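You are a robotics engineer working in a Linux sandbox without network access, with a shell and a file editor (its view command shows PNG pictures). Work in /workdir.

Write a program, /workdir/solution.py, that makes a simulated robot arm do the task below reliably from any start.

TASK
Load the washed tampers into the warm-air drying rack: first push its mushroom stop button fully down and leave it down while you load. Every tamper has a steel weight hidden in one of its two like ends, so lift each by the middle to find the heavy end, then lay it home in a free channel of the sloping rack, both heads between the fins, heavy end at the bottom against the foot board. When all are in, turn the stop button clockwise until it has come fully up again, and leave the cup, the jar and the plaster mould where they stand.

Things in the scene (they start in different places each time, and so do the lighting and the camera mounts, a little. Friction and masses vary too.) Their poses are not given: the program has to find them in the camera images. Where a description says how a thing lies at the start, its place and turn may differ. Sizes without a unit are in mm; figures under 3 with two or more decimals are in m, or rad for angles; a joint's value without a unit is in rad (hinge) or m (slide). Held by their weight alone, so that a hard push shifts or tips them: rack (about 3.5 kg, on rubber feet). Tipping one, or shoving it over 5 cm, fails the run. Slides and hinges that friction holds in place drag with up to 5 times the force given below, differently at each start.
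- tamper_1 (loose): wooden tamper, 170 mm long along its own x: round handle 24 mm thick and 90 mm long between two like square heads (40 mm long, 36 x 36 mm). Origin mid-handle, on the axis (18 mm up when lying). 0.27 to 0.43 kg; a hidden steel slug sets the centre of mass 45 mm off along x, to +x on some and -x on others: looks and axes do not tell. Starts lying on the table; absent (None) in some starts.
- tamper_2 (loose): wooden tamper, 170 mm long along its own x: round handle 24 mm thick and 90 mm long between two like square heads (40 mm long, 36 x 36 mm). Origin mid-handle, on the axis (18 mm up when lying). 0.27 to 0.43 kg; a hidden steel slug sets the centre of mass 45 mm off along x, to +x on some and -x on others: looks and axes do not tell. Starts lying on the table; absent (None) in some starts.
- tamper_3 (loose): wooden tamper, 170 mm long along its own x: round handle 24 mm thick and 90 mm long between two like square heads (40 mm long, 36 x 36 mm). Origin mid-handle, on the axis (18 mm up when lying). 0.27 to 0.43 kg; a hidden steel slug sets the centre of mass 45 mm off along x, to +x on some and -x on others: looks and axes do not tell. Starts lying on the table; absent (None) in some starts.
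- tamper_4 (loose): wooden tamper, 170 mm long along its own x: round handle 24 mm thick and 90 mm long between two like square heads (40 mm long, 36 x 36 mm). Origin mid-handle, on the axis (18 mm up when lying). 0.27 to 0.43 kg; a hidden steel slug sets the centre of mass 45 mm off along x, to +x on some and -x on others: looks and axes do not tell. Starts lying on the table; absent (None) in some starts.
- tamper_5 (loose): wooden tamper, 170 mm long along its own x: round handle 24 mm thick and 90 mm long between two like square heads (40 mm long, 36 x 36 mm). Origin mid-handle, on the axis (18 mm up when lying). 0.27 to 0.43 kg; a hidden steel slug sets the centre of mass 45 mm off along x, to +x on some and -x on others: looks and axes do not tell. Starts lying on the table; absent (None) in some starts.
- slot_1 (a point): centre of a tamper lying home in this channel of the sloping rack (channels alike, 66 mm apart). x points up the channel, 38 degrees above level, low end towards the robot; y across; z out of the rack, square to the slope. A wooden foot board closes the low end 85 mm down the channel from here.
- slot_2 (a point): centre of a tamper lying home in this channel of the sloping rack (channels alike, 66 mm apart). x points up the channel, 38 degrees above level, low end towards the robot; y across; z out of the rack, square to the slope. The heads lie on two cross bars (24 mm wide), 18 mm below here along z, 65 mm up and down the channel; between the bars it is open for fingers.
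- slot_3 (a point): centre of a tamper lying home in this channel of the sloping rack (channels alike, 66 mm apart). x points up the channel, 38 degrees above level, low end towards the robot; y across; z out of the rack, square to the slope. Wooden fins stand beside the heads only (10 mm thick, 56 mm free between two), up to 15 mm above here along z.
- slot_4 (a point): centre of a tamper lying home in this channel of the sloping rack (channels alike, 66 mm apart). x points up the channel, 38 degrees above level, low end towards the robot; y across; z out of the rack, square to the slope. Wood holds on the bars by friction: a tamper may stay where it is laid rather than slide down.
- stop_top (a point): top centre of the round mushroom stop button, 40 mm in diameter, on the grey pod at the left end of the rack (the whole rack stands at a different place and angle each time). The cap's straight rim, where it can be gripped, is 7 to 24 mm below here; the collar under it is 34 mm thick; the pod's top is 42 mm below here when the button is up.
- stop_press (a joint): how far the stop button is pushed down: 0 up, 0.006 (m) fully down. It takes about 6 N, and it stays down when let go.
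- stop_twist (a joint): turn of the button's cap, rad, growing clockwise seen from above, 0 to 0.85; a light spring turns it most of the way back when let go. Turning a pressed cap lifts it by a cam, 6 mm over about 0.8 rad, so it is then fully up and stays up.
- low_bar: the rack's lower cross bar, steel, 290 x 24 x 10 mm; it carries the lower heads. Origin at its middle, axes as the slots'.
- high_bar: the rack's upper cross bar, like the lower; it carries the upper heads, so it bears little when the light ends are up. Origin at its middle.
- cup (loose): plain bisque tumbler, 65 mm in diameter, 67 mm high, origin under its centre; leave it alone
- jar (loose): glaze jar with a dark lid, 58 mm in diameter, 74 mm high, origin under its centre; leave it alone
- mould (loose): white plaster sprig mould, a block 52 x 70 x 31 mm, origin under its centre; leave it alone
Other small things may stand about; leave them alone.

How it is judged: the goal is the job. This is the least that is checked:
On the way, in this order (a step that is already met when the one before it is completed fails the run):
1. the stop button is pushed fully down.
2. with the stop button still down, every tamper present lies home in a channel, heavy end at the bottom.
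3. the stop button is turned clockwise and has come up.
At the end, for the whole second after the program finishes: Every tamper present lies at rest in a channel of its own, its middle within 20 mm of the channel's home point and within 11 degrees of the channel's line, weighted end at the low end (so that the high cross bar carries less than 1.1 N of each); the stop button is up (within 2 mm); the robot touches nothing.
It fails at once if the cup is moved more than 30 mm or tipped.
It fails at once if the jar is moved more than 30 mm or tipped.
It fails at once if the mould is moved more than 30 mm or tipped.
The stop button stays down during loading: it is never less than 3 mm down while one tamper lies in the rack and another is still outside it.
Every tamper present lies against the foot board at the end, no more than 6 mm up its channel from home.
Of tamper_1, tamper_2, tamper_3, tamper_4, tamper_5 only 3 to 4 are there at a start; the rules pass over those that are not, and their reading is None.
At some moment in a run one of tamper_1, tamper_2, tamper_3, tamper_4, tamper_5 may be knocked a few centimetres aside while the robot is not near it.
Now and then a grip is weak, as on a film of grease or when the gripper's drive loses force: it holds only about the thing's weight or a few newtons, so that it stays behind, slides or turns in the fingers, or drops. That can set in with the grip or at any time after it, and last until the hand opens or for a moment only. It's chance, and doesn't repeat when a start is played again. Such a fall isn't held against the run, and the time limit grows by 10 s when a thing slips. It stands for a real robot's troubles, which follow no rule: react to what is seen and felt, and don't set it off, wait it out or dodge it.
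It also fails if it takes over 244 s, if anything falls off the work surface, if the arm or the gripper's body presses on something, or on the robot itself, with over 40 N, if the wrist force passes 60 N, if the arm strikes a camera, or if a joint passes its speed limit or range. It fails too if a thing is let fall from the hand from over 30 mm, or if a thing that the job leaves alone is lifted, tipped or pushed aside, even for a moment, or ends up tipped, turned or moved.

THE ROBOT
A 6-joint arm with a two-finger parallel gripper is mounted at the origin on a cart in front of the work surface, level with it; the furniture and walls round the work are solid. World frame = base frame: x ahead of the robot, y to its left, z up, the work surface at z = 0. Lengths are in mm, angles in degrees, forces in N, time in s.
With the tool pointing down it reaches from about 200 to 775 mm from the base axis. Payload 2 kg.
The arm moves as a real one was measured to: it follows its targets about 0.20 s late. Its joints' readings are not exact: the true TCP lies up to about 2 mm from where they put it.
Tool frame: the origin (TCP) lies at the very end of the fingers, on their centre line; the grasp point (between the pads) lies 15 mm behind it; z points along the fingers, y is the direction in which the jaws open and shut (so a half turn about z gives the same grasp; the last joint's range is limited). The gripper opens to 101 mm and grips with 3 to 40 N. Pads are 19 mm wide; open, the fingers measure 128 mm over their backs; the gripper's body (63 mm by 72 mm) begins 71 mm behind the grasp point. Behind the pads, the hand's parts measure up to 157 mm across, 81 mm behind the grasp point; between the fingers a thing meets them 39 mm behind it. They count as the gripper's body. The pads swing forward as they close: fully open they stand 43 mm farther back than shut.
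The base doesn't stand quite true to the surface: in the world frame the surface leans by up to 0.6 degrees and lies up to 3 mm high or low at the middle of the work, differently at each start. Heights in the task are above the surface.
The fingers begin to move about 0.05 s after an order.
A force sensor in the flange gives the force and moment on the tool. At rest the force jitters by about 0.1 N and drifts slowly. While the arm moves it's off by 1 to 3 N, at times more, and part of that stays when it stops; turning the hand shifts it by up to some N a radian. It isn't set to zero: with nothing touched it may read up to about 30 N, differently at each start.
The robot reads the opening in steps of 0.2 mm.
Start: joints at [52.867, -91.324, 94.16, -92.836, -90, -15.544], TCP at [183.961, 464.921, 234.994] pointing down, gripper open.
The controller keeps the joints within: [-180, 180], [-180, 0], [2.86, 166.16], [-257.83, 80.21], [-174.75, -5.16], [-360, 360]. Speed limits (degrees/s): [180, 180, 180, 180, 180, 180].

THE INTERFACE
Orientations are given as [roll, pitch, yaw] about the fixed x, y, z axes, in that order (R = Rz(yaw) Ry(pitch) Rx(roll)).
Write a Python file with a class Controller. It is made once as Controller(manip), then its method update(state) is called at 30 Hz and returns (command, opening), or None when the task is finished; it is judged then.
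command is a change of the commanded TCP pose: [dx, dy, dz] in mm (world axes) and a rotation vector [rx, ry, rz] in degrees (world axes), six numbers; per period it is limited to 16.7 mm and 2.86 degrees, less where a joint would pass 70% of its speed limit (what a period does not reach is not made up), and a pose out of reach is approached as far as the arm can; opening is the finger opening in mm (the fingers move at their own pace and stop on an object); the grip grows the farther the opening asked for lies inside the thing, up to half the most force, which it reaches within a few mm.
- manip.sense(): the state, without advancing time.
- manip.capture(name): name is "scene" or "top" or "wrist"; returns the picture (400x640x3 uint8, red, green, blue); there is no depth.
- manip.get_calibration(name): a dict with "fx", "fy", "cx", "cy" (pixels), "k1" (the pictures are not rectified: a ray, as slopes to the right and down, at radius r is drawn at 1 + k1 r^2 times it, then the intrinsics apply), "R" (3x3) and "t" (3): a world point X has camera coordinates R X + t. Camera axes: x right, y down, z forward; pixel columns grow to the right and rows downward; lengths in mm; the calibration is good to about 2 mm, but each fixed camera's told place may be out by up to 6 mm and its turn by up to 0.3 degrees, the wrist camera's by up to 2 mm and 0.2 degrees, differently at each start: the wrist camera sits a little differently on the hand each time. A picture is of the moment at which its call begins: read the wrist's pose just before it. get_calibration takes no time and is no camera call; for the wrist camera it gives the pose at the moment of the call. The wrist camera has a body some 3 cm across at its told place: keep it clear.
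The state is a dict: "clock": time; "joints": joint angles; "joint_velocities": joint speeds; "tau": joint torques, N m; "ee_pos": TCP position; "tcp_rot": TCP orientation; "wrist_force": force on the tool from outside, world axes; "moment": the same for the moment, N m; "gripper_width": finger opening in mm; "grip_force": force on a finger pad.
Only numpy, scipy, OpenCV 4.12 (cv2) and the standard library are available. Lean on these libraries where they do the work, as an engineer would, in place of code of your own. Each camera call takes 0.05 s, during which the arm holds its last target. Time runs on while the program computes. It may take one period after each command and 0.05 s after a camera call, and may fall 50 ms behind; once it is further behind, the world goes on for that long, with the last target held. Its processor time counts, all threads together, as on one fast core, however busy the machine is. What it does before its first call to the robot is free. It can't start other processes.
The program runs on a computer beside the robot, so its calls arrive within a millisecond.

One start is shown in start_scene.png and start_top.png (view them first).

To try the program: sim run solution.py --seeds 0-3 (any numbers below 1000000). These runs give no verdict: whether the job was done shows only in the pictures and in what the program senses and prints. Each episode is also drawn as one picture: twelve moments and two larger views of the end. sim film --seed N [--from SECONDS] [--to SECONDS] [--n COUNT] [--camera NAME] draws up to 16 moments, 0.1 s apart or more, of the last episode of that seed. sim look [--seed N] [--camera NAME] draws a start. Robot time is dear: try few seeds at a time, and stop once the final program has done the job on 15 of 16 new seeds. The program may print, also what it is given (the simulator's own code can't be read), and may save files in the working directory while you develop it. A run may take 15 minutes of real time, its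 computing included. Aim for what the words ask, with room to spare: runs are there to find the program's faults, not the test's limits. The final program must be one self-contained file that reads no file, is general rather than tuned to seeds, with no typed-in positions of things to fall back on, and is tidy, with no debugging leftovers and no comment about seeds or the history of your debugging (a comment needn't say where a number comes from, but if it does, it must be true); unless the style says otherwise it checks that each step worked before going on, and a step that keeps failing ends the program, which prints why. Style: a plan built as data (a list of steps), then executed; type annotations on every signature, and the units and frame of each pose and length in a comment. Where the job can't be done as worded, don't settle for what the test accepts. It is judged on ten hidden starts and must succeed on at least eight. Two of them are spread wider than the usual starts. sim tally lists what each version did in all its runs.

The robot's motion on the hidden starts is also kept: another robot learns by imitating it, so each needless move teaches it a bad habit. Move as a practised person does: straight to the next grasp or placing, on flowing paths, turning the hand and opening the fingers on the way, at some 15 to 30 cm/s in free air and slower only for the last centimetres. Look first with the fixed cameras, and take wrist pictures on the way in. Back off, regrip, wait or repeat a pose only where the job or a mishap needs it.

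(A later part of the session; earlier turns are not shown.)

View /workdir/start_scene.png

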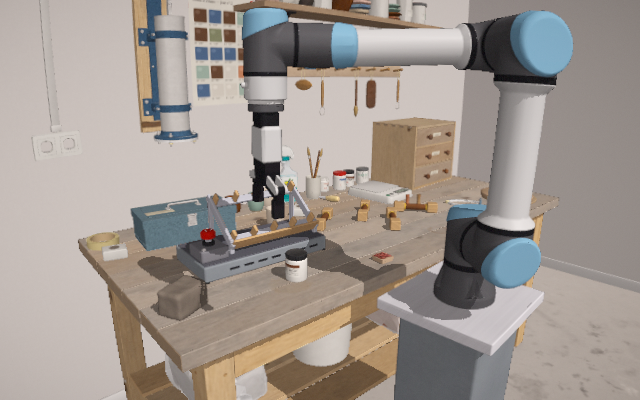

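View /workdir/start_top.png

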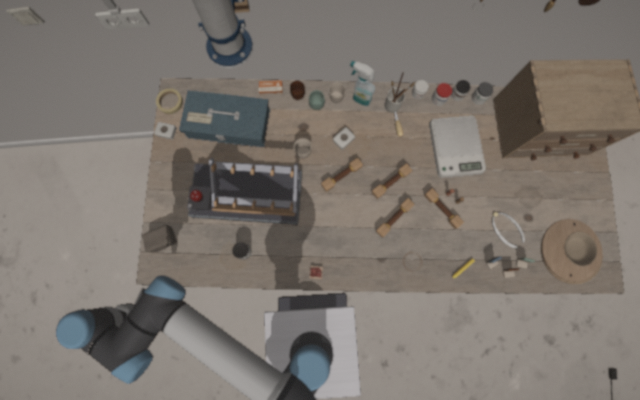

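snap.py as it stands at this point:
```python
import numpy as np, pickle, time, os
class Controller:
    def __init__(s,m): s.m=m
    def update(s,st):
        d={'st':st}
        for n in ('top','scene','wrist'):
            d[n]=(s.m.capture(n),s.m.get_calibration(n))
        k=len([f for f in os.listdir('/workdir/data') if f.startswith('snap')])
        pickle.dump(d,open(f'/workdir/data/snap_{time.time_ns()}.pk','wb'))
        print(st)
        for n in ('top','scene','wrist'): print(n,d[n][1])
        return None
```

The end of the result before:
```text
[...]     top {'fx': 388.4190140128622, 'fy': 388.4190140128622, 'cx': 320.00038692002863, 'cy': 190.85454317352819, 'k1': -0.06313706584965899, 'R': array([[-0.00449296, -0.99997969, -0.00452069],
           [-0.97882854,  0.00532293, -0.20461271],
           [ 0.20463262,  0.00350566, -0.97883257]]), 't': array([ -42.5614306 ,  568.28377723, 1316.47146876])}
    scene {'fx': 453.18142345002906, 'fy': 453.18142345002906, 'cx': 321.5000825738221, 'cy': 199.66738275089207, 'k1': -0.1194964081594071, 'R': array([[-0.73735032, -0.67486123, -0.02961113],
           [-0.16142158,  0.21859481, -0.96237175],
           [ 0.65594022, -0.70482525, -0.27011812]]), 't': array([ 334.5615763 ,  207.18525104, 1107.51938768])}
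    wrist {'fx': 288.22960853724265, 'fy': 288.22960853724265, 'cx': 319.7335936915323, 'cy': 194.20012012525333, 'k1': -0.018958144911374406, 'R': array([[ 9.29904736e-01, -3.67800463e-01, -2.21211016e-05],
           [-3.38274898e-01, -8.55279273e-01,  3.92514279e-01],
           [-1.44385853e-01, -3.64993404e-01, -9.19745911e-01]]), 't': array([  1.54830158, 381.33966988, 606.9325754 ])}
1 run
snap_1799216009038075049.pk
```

```bash
cd /workdir; mv data/snap_* data/s0.pk; cat > u.py <<'E'
import numpy as np, cv2, pickle
from scipy.spatial.transform import Rotation as Rot
def proj(c,X):
    P=np.asarray(X,float)@c['R'].T+c['t']; s=P[...,:2]/P[...,2:]
    s=s*(1+c['k1']*(s**2).sum(-1,keepdims=True))
    return s*[c['fx'],c['fy']]+[c['cx'],c['cy']]
def ray(c,uv):
    d=(np.asarray(uv,float)-[c['cx'],c['cy']])/[c['fx'],c['fy']]; s=d.copy()
    for _ in range(10): s=d/(1+c['k1']*(s**2).sum(-1,keepdims=True))
    v=np.concatenate([s,np.ones(s.shape[:-1]+(1,))],-1)@c['R']
    return -c['R'].T@c['t'], v/np.linalg.norm(v,axis=-1,keepdims=True)
def onz(c,uv,z):
    o,v=ray(c,uv); return o+v*((z-o[2])/v[...,2:])
def tri(obs):
    A=np.zeros((3,3));b=np.zeros(3)
    for c,uv in obs:
        o,v=ray(c,uv);M=np.eye(3)-np.outer(v,v);A+=M;b+=M@o
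    X=np.linalg.solve(A,b); return X,[np.round(proj(c,X)-uv,1) for c,uv in obs]
def load(f): return pickle.load(open(f,'rb'))
E
python3 -c "
from u import *
d=load('data/s0.pk');st=d['st']
R=Rot.from_euler('xyz',st['tcp_rot'],degrees=True).as_matrix()
for n in ('top','scene','wrist'):
  c=d[n][1];C=-c['R'].T@c['t'];print(n,C)
print(R.T@(C-st['ee_pos']),(c['R']@R).round(3))
print(tri([(d['top'][1],(187,183.5)),(d['scene'][1],(181,237))]))
for uv in [(202,199),(283,214),(207,157),(285,172),(323,230),(359,200),(381,241),(412,243),(249,240),(318,137),(361,134)]: print(uv,onz(d['top'][1],uv,100).round(),onz(d['top'][1],uv,18).round())
"
```

```text
top [ 286.66815175  -50.20060489 1404.69082895]
scene [-446.33325483  961.10063958  508.45703546]
wrist [215.19034279 548.24776838 408.54252285]
[  88.97216168   -1.62420792 -173.54843561] [[ 0.     1.     0.   ]
 [-0.92   0.    -0.393]
 [-0.393  0.     0.92 ]]
(array([582.11122576, 408.2454284 , 110.41203022]), [array([1.3, 1. ]), array([-2.1, -0.6])])
(202, 199) [533. 361. 100.] [548. 387.  18.]
(283, 214) [480.  80. 100.] [492.  89.  18.]
(207, 157) [683. 352. 100.] [708. 377.  18.]
(285, 172) [627.  76. 100.] [648.  84.  18.]
(323, 230) [425. -55. 100.] [434. -55.  18.]
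(359, 200) [ 527. -179.  100.] [ 542. -187.   18.]
(381, 241) [ 387. -249.  100.] [ 393. -261.   18.]
(412, 243) [ 379. -353.  100.] [ 385. -372.   18.]
(249, 240) [392. 194. 100.] [399. 209.  18.]
(318, 137) [754. -39. 100.] [784. -39.  18.]
(361, 134) [ 765. -192.  100.] [ 795. -201.   18.]
```

```bash
cd /workdir; cat > ex.py <<'E'
import numpy as np, pickle, time
from scipy.spatial.transform import Rotation as Rot
def down(yaw,tilt=0): return Rot.from_euler('z',yaw,degrees=True)*Rot.from_euler('y',-tilt,degrees=True)*Rot.from_euler('x',180,degrees=True)
class Base:
    def __init__(s,m):
        s.m=m; s.st=m.sense(); s.p=s.st['ee_pos'].copy(); s.R=Rot.from_euler('xyz',s.st['tcp_rot'],degrees=True); s.o=101; s.log=[]; s.pics=[]; s.g=s.run()
    def update(s,st):
        s.st=st; s.log.append(dict(st,p=s.p.copy(),R=s.R.as_rotvec(),o=s.o))
        try: return next(s.g)
        except StopIteration:
            pickle.dump((s.log,s.pics),open(f'/workdir/data/{s.name}.pk','wb')); return None
    def to(s,p,R):
        c=np.r_[p-s.p,(R*s.R.inv()).as_rotvec(degrees=True)]; s.p=np.array(p,float); s.R=R; return c,s.o
    def move(s,p,R=None,v=250,snap=None):
        R=R or s.R; p=np.array(p,float); p0=s.p.copy(); R0=s.R; r=(R*R0.inv()).as_rotvec()
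        n=int(max(np.linalg.norm(p-p0)/v,np.degrees(np.linalg.norm(r))/70,.2)*1.5*30)
        for i in range(1,n+1):
            u=i/n; u=u*u*(3-2*u)
            if snap and i==n//2+4: s.snap(snap)
            yield s.to(p0+(p-p0)*u,Rot.from_rotvec(r*u)*R0)
    def wait(s,t):
        for _ in range(int(t*30)): yield np.zeros(6),s.o
    def snap(s,n='wrist'):
        st=s.m.sense(); c=s.m.get_calibration(n); s.pics.append((s.m.capture(n),c,st,n))
E
cat ex.py > e1.py; cat >> e1.py <<'E'
class Controller(Base):
    name='e1'
    def run(s):
        s.snap('top'); s.snap('scene')
        for p,R in [((520,380,300),down(30)),((580,405,190),down(0)),((540,300,270),down(-10)),((560,220,260),down(-10)),((450,240,230),down(-10,38)),((560,200,250),down(80)),((560,230,250),down(-100)),((430,-55,200),down(-60)),((434,-55,90),down(-60))]:
            yield from s.move(p,R,snap='wrist'); yield from s.wait(.6); s.snap()
            print(s.st['clock'],s.st['ee_pos']-s.p,s.st['joints'].round(),s.st['wrist_force'].round(1),s.st['moment'].round(2))
        for o in (80,60,40,24,0):
            s.o=o; yield from s.wait(.6); s.snap()
E
sim run e1.py --seeds 0; python3 -c "
from u import *
log,P=load('data/e1.pk')
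I=[p[0][...,::-1] for p in P[3:20:2]]+[P[4][0][...,::-1],P[16][0][...,::-1],P[-1][0][...,::-1]]
cv2.imwrite('m.png',np.vstack([np.hstack(I[3*k:3*k+3]) for k in range(4)]))"
```

View /workdir/m.png

```text
seed 0: ran (24.25 s)
  peaks (forces smoothed over 0.04 s; joint_speed as a share of its limit): {'wrist_N': 1.37, 'joint_speed': 0.51}
  printed:
    2.85 [-0.03278853  0.00756311 -0.01386187] [ 24. -70.  60. -80. -90.  -6.] [  7.9   5.2 -13.2] [ 0.06 -0.3  -0.09]
    4.2833 [-0.03844997 -0.01428427  0.05748188] [ 24. -62.  63. -92. -90.  24.] [  9.7   2.2 -12.9] [-0.04 -0.3  -0.08]
    5.7833 [ 0.02201836  0.05322116 -0.03611784] [ 17. -75.  70. -86. -90.  27.] [ 10.    0.6 -13.1] [-0.08 -0.28 -0.09]
    6.95 [-0.01669113  0.08253541  0.01012386] [  9. -77.  75. -88. -90.  19.] [  9.5   1.4 -12.8] [-0.06 -0.28 -0.08]
    8.45 [0.05337461 0.0089683  0.00875516] [  27. -105.  125. -142. -112.   31.] [ 8.9  0.9 -7.8] [ 0.16  1.01 -0.02]
    11.1833 [-0.0116901   0.00342041 -0.00188698] [  7. -78.  77. -89. -90. -73.] [  2.2   8.  -13.1] [ 0.22 -0.19 -0.08]
    15.7167 [-0.00574742  0.00251972  0.00269599] [ 10. -77.  76. -89. -90. 110.] [  2.8  -7.2 -13. ] [-0.2   0.01 -0.05]
    18.3167 [0.01621389 0.03150951 0.00983732] [ -25. -100.  107.  -97.  -90.   35.] [  7.8  -4.9 -12.7] [-0.19 -0.15 -0.06]
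    19.65 [-0.01310135  0.00024175  0.07677305] [ -25.  -95.  120. -114.  -90.   35.] [  7.5  -4.8 -12.6] [-0.19 -0.14 -0.06]
seed 0 drawn, picture: /workdir/pics/film_2_0.png
1 run
```

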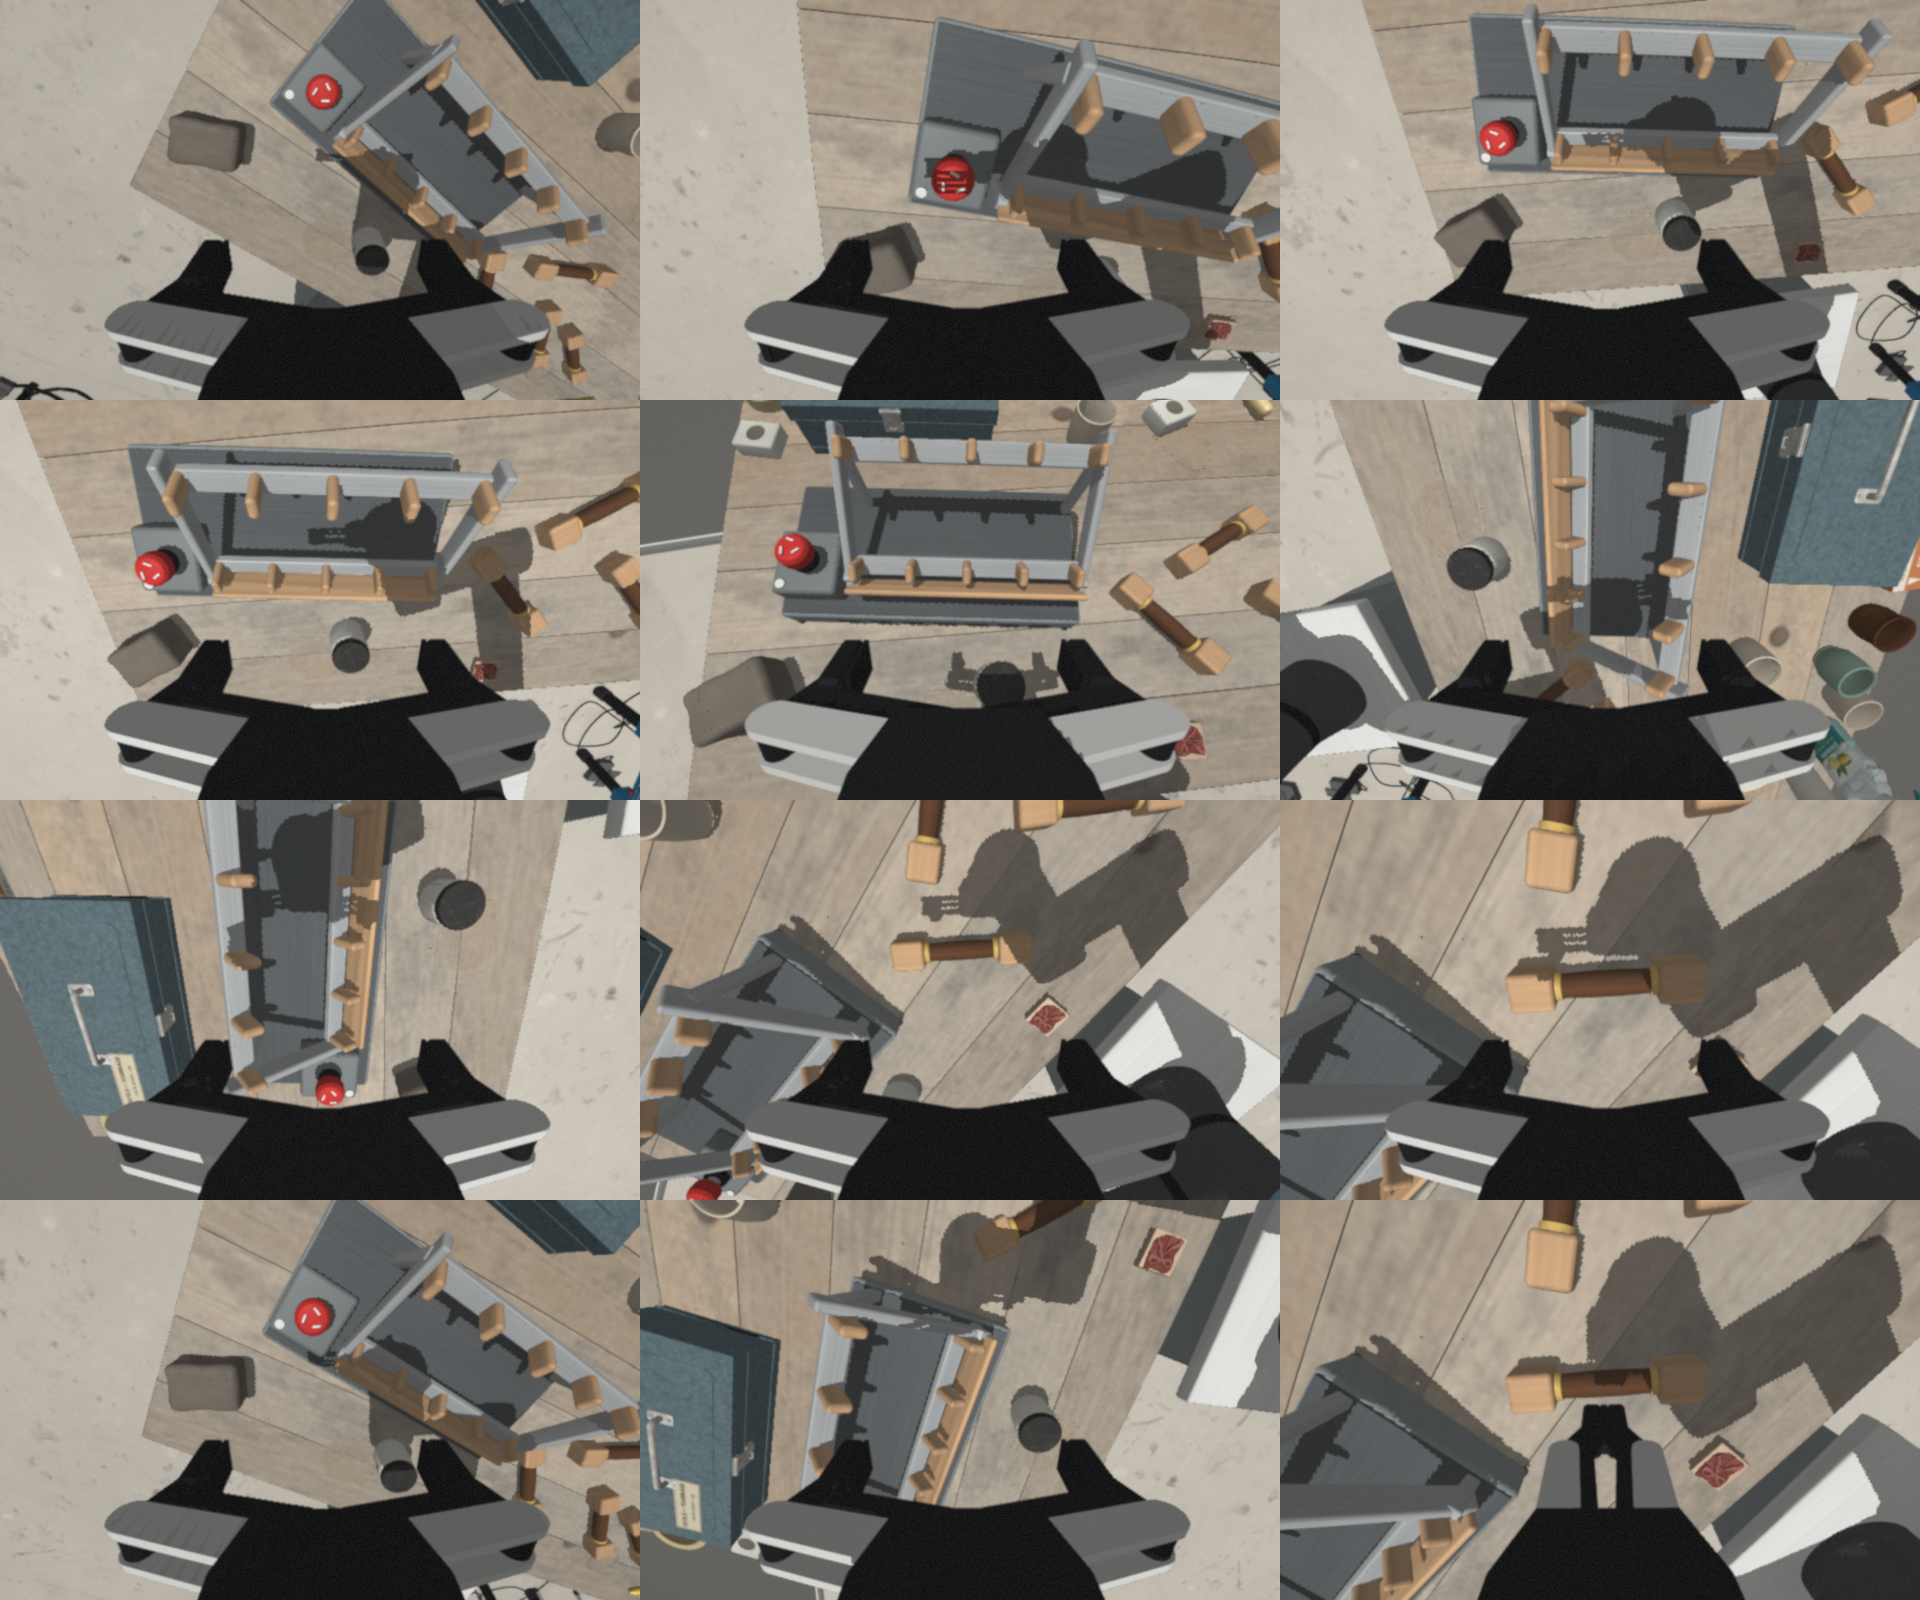

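```bash
cd /workdir; python3 -c "
from u import *
log,P=load('data/e1.pk')
f=lambda i,y0,y1,x0,x1,k:cv2.resize(P[i][0][y0:y1,x0:x1,::-1],None,fx=k,fy=k,interpolation=cv2.INTER_CUBIC)
cv2.imwrite('m.png',np.vstack([f(11,0,240,110,510,4),f(9,0,240,120,520,4)]))
cv2.imwrite('m2.png',np.hstack([f(13,0,320,220,460,4),f(15,0,320,180,420,4)]))
obs=[]
for i in range(2,16):
  im=P[i][0].astype(int);m=((im[...,0]>2.2*im[...,1])&(im[...,0]>60)).astype('uint8')
  cs,_=cv2.findContours(m,0,1)
  if not cs: continue
  c=max(cs,key=cv2.contourArea);(x,y),r=cv2.minEnclosingCircle(c);print(i,x,y,r)
  if r>12: obs.append((P[i][1],np.array([x,y])))
print(tri(obs))
"
```

View /workdir/m.png

View /workdir/m2.png

```text
2 537.0 18.0 27.802976608276367
3 322.5938720703125 91.65523529052734 17.038660049438477
4 312.5 116.5 18.179758071899414
5 312.5 177.6999969482422 22.161779403686523
6 275.5116271972656 157.906982421875 20.440959930419922
7 218.0 136.90908813476562 18.419679641723633
8 199.5 146.5 18.828269958496094
9 154.8947296142578 166.5 19.423316955566406
10 149.82557678222656 165.94186401367188 20.432323455810547
11 154.43589782714844 151.0 19.66616439819336
12 181.22308349609375 50.22307586669922 23.11667823791504
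14 139.15908813476562 147.16477966308594 21.394559860229492
15 329.225341796875 289.83099365234375 15.00275707244873
(array([579.57055803, 412.63785175, 114.84051166]), [array([ 0.8, -3.7]), array([-0.2, -0.7]), array([ 0.1, -0.7]), array([ 0.6, -0.4]), array([ 0.1, -0.6]), array([0.5, 0.6]), array([0.6, 0.1]), array([0.5, 1.7]), array([ 0.5, -0.5]), array([ 0.1, -1. ]), array([ 0.4, -0.6]), array([0.6, 1.7]), array([ 0.8, -0.5])])
```

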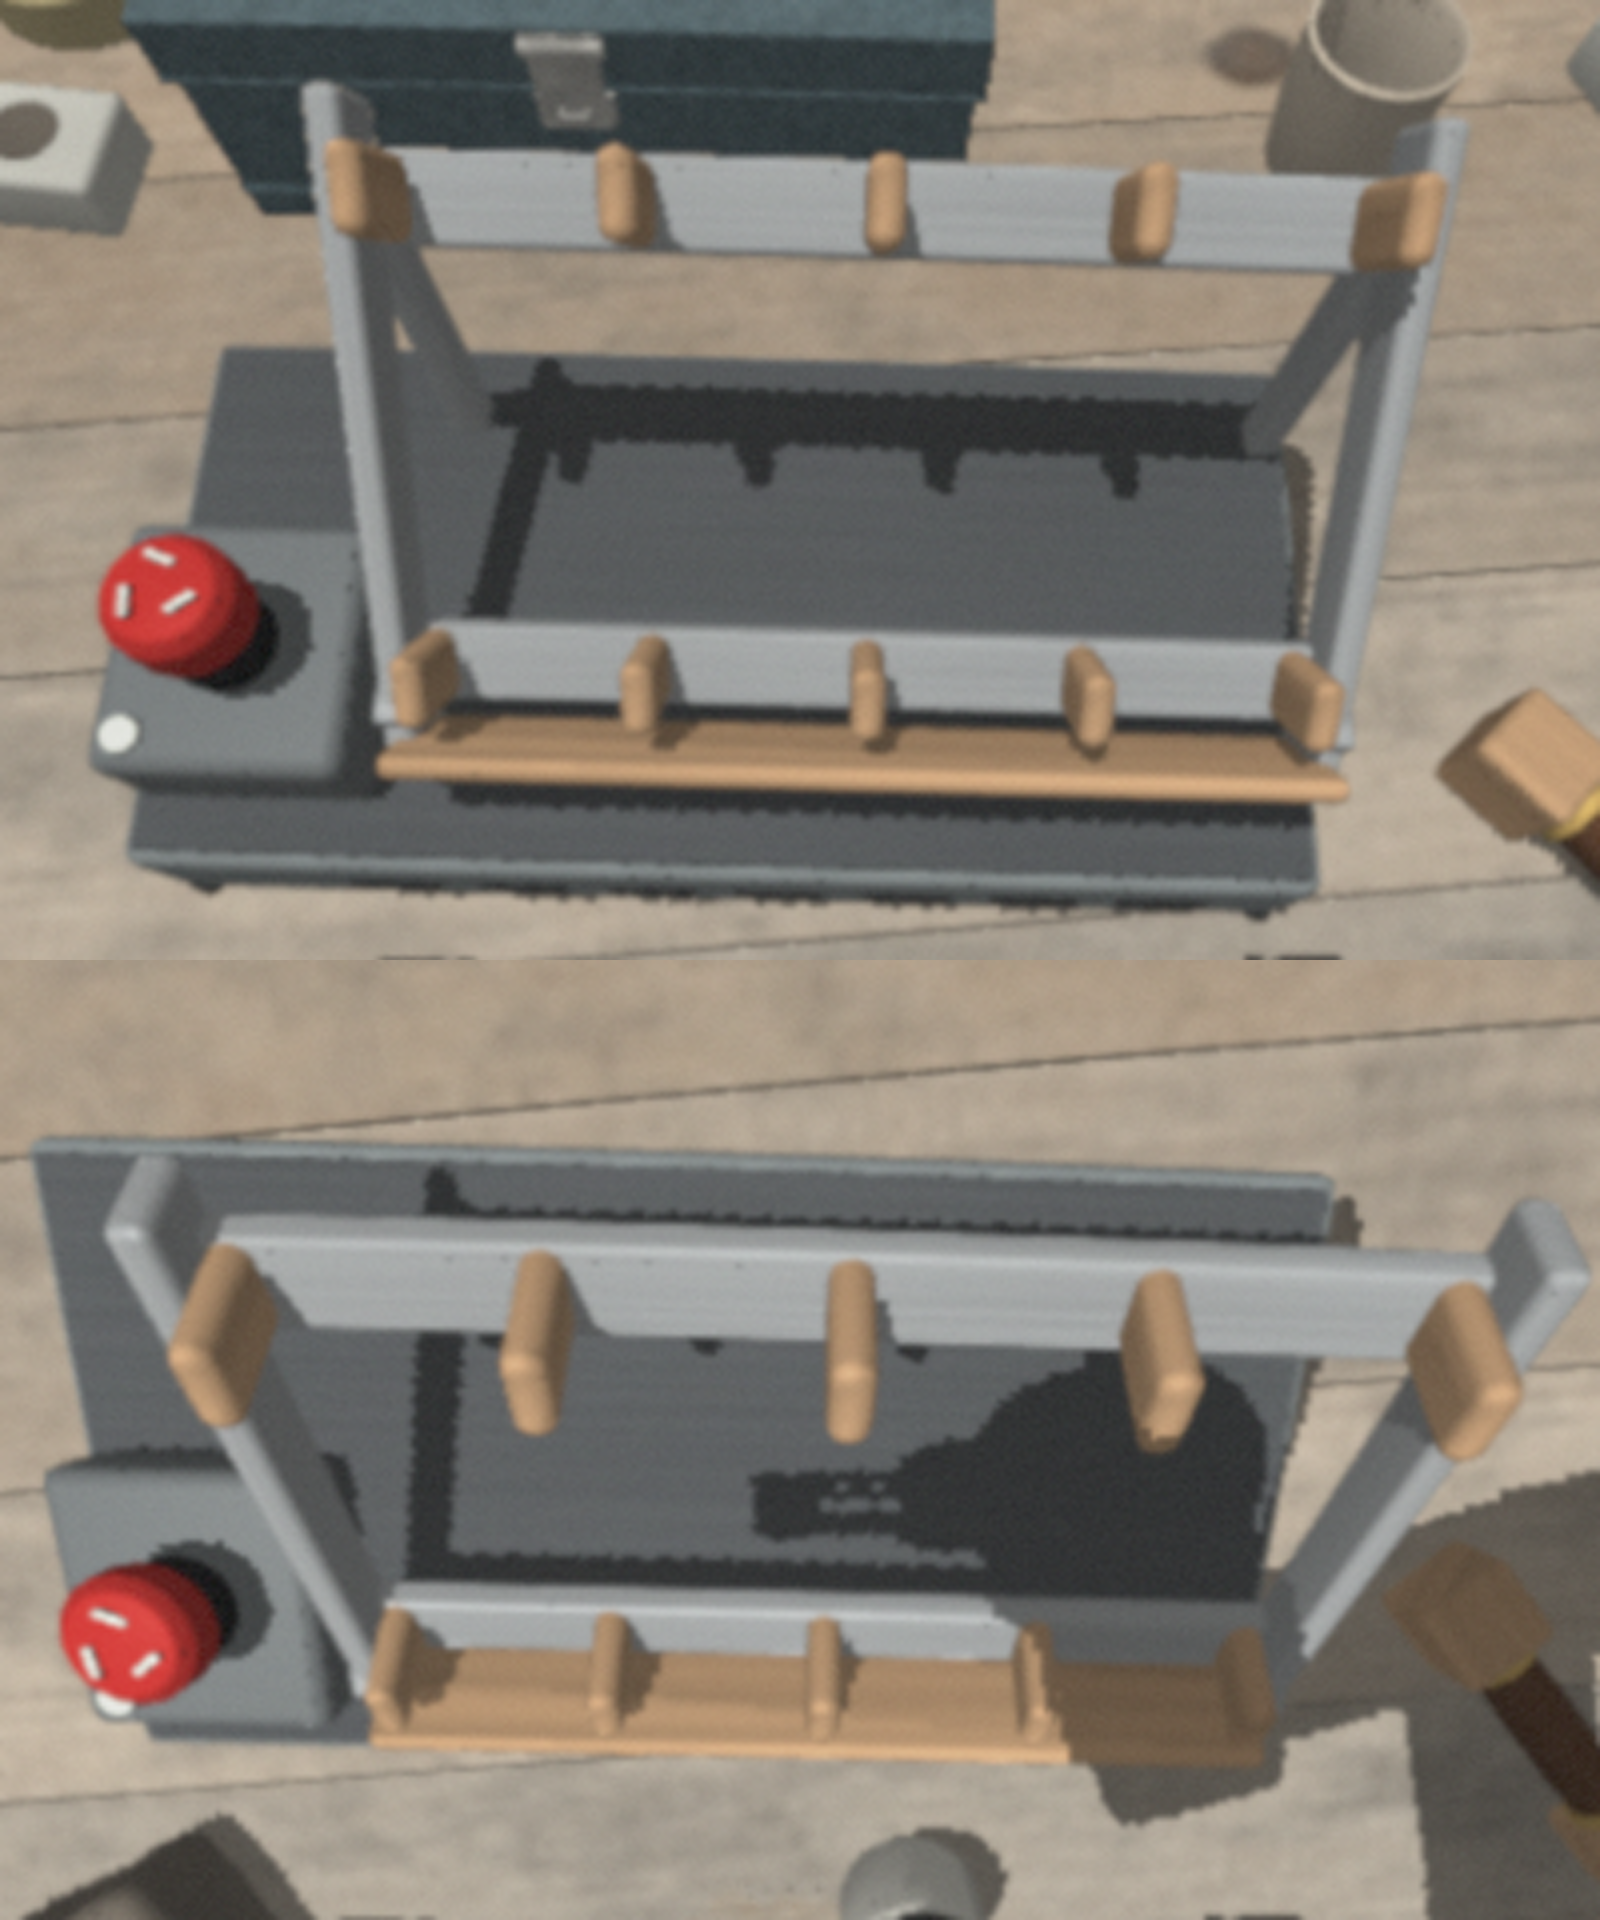

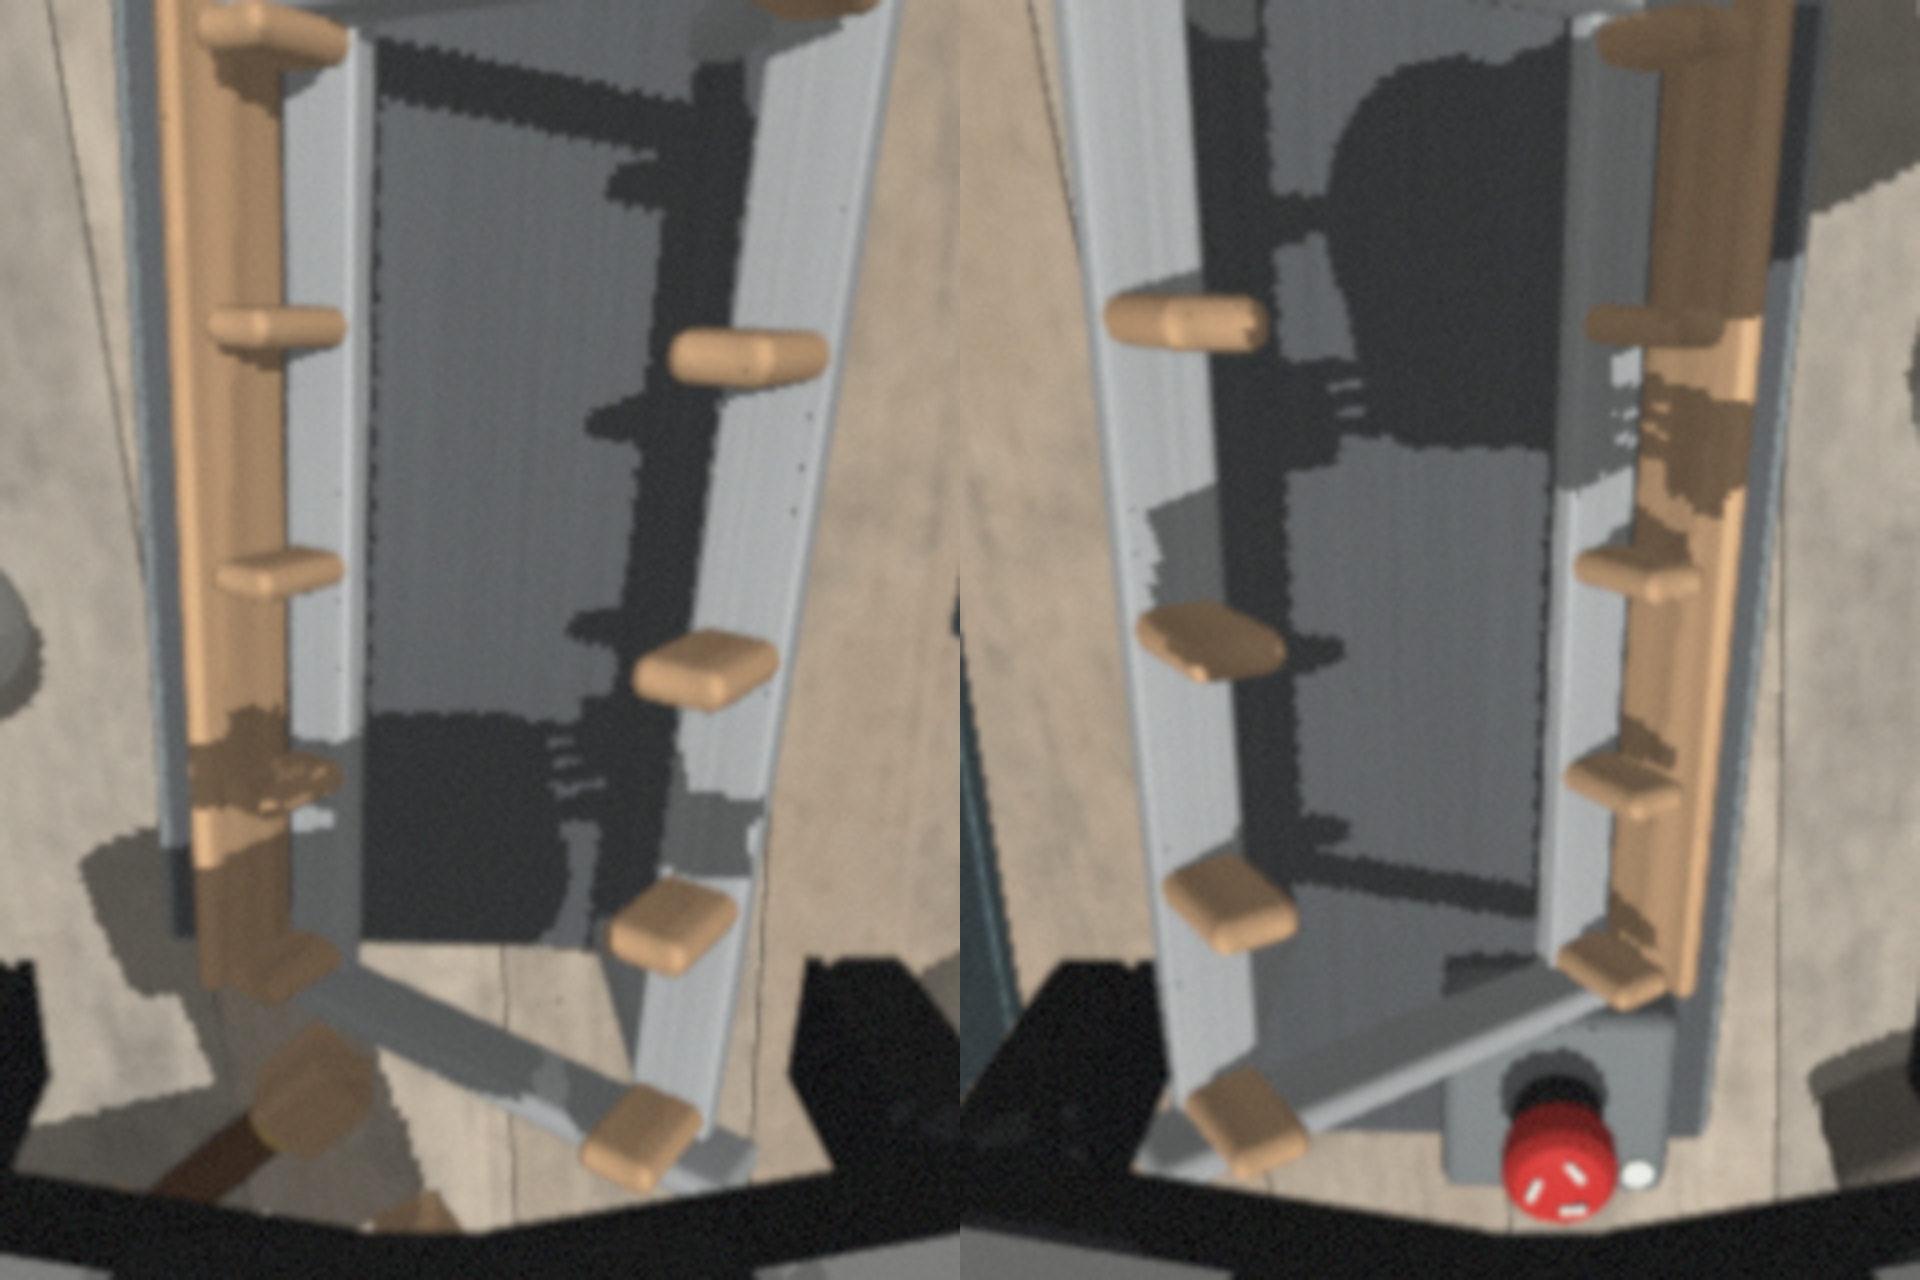

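```bash
cd /workdir; sed -i '/print/d' snap.py; sim run snap.py --seeds 1-11 | grep -c ran; i=1; for f in $(ls data/snap_*|sort); do mv $f data/s$i.pk; i=$((i+1)); done
python3 -c "import matplotlib" ; cat >> u.py <<'E'
def plot(series,fn='m.png',W=1800,H=220):
    out=[]
    for name,t,Y in series:
        Y=np.asarray(Y,float).reshape(len(t),-1); t=np.asarray(t); im=np.full((H,W,3),255,'uint8'); lo,hi=np.nanmin(Y),np.nanmax(Y)+1e-9
        X=(t-t[0])/(t[-1]-t[0])*(W-70)+60
        for s in np.arange(np.ceil(t[0]),t[-1],1 if t[-1]-t[0]<40 else 2):
            x=int((s-t[0])/(t[-1]-t[0])*(W-70)+60); cv2.line(im,(x,0),(x,H),(225,)*3); cv2.putText(im,'%d'%s,(x,H-2),0,.35,(0,0,0))
        for v in np.linspace(lo,hi,5):
            y=int(H-15-(v-lo)/(hi-lo)*(H-30)); cv2.line(im,(60,y),(W,y),(225,)*3); cv2.putText(im,'%.2f'%v,(0,y+4),0,.4,(0,0,0))
        for k in range(Y.shape[1]):
            cv2.polylines(im,[np.c_[X,H-15-(Y[:,k]-lo)/(hi-lo)*(H-30)].astype('int32')],False,[(0,0,220),(0,150,0),(220,0,0),(0,0,0),(200,0,200),(0,160,200)][k],1,cv2.LINE_AA)
        cv2.putText(im,name,(70,14),0,.5,(0,0,0)); out.append(im)
    cv2.imwrite(fn,np.vstack(out))
E
python3 -c "
from u import *
log,P=load('data/e1.pk');g=lambda k:np.array([l[k] for l in log]);t=g('clock')
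R=Rot.from_euler('xyz',g('tcp_rot'),degrees=True)
plot([('F',t,g('wrist_force')),('Ftool',t,R.inv().apply(g('wrist_force'))),('Mtool',t,R.inv().apply(g('moment')).clip(-.6,.6)),('p',t,np.c_[g('ee_pos'),g('p')]),('w',t,np.c_[g('gripper_width'),g('o')])])
I=[load(f'data/s{i}.pk')['top'][0][40:340,100:560,::-1] for i in range(12)]
cv2.imwrite('m2.png',np.vstack([np.hstack(I[4*k:4*k+4]) for k in range(3)]))
"
```

View /workdir/m.png

View /workdir/m2.png

```text
11
Traceback (most recent call last):
  File "<string>", line 1, in <module>
    import matplotlib
ModuleNotFoundError: No module named 'matplotlib'
```

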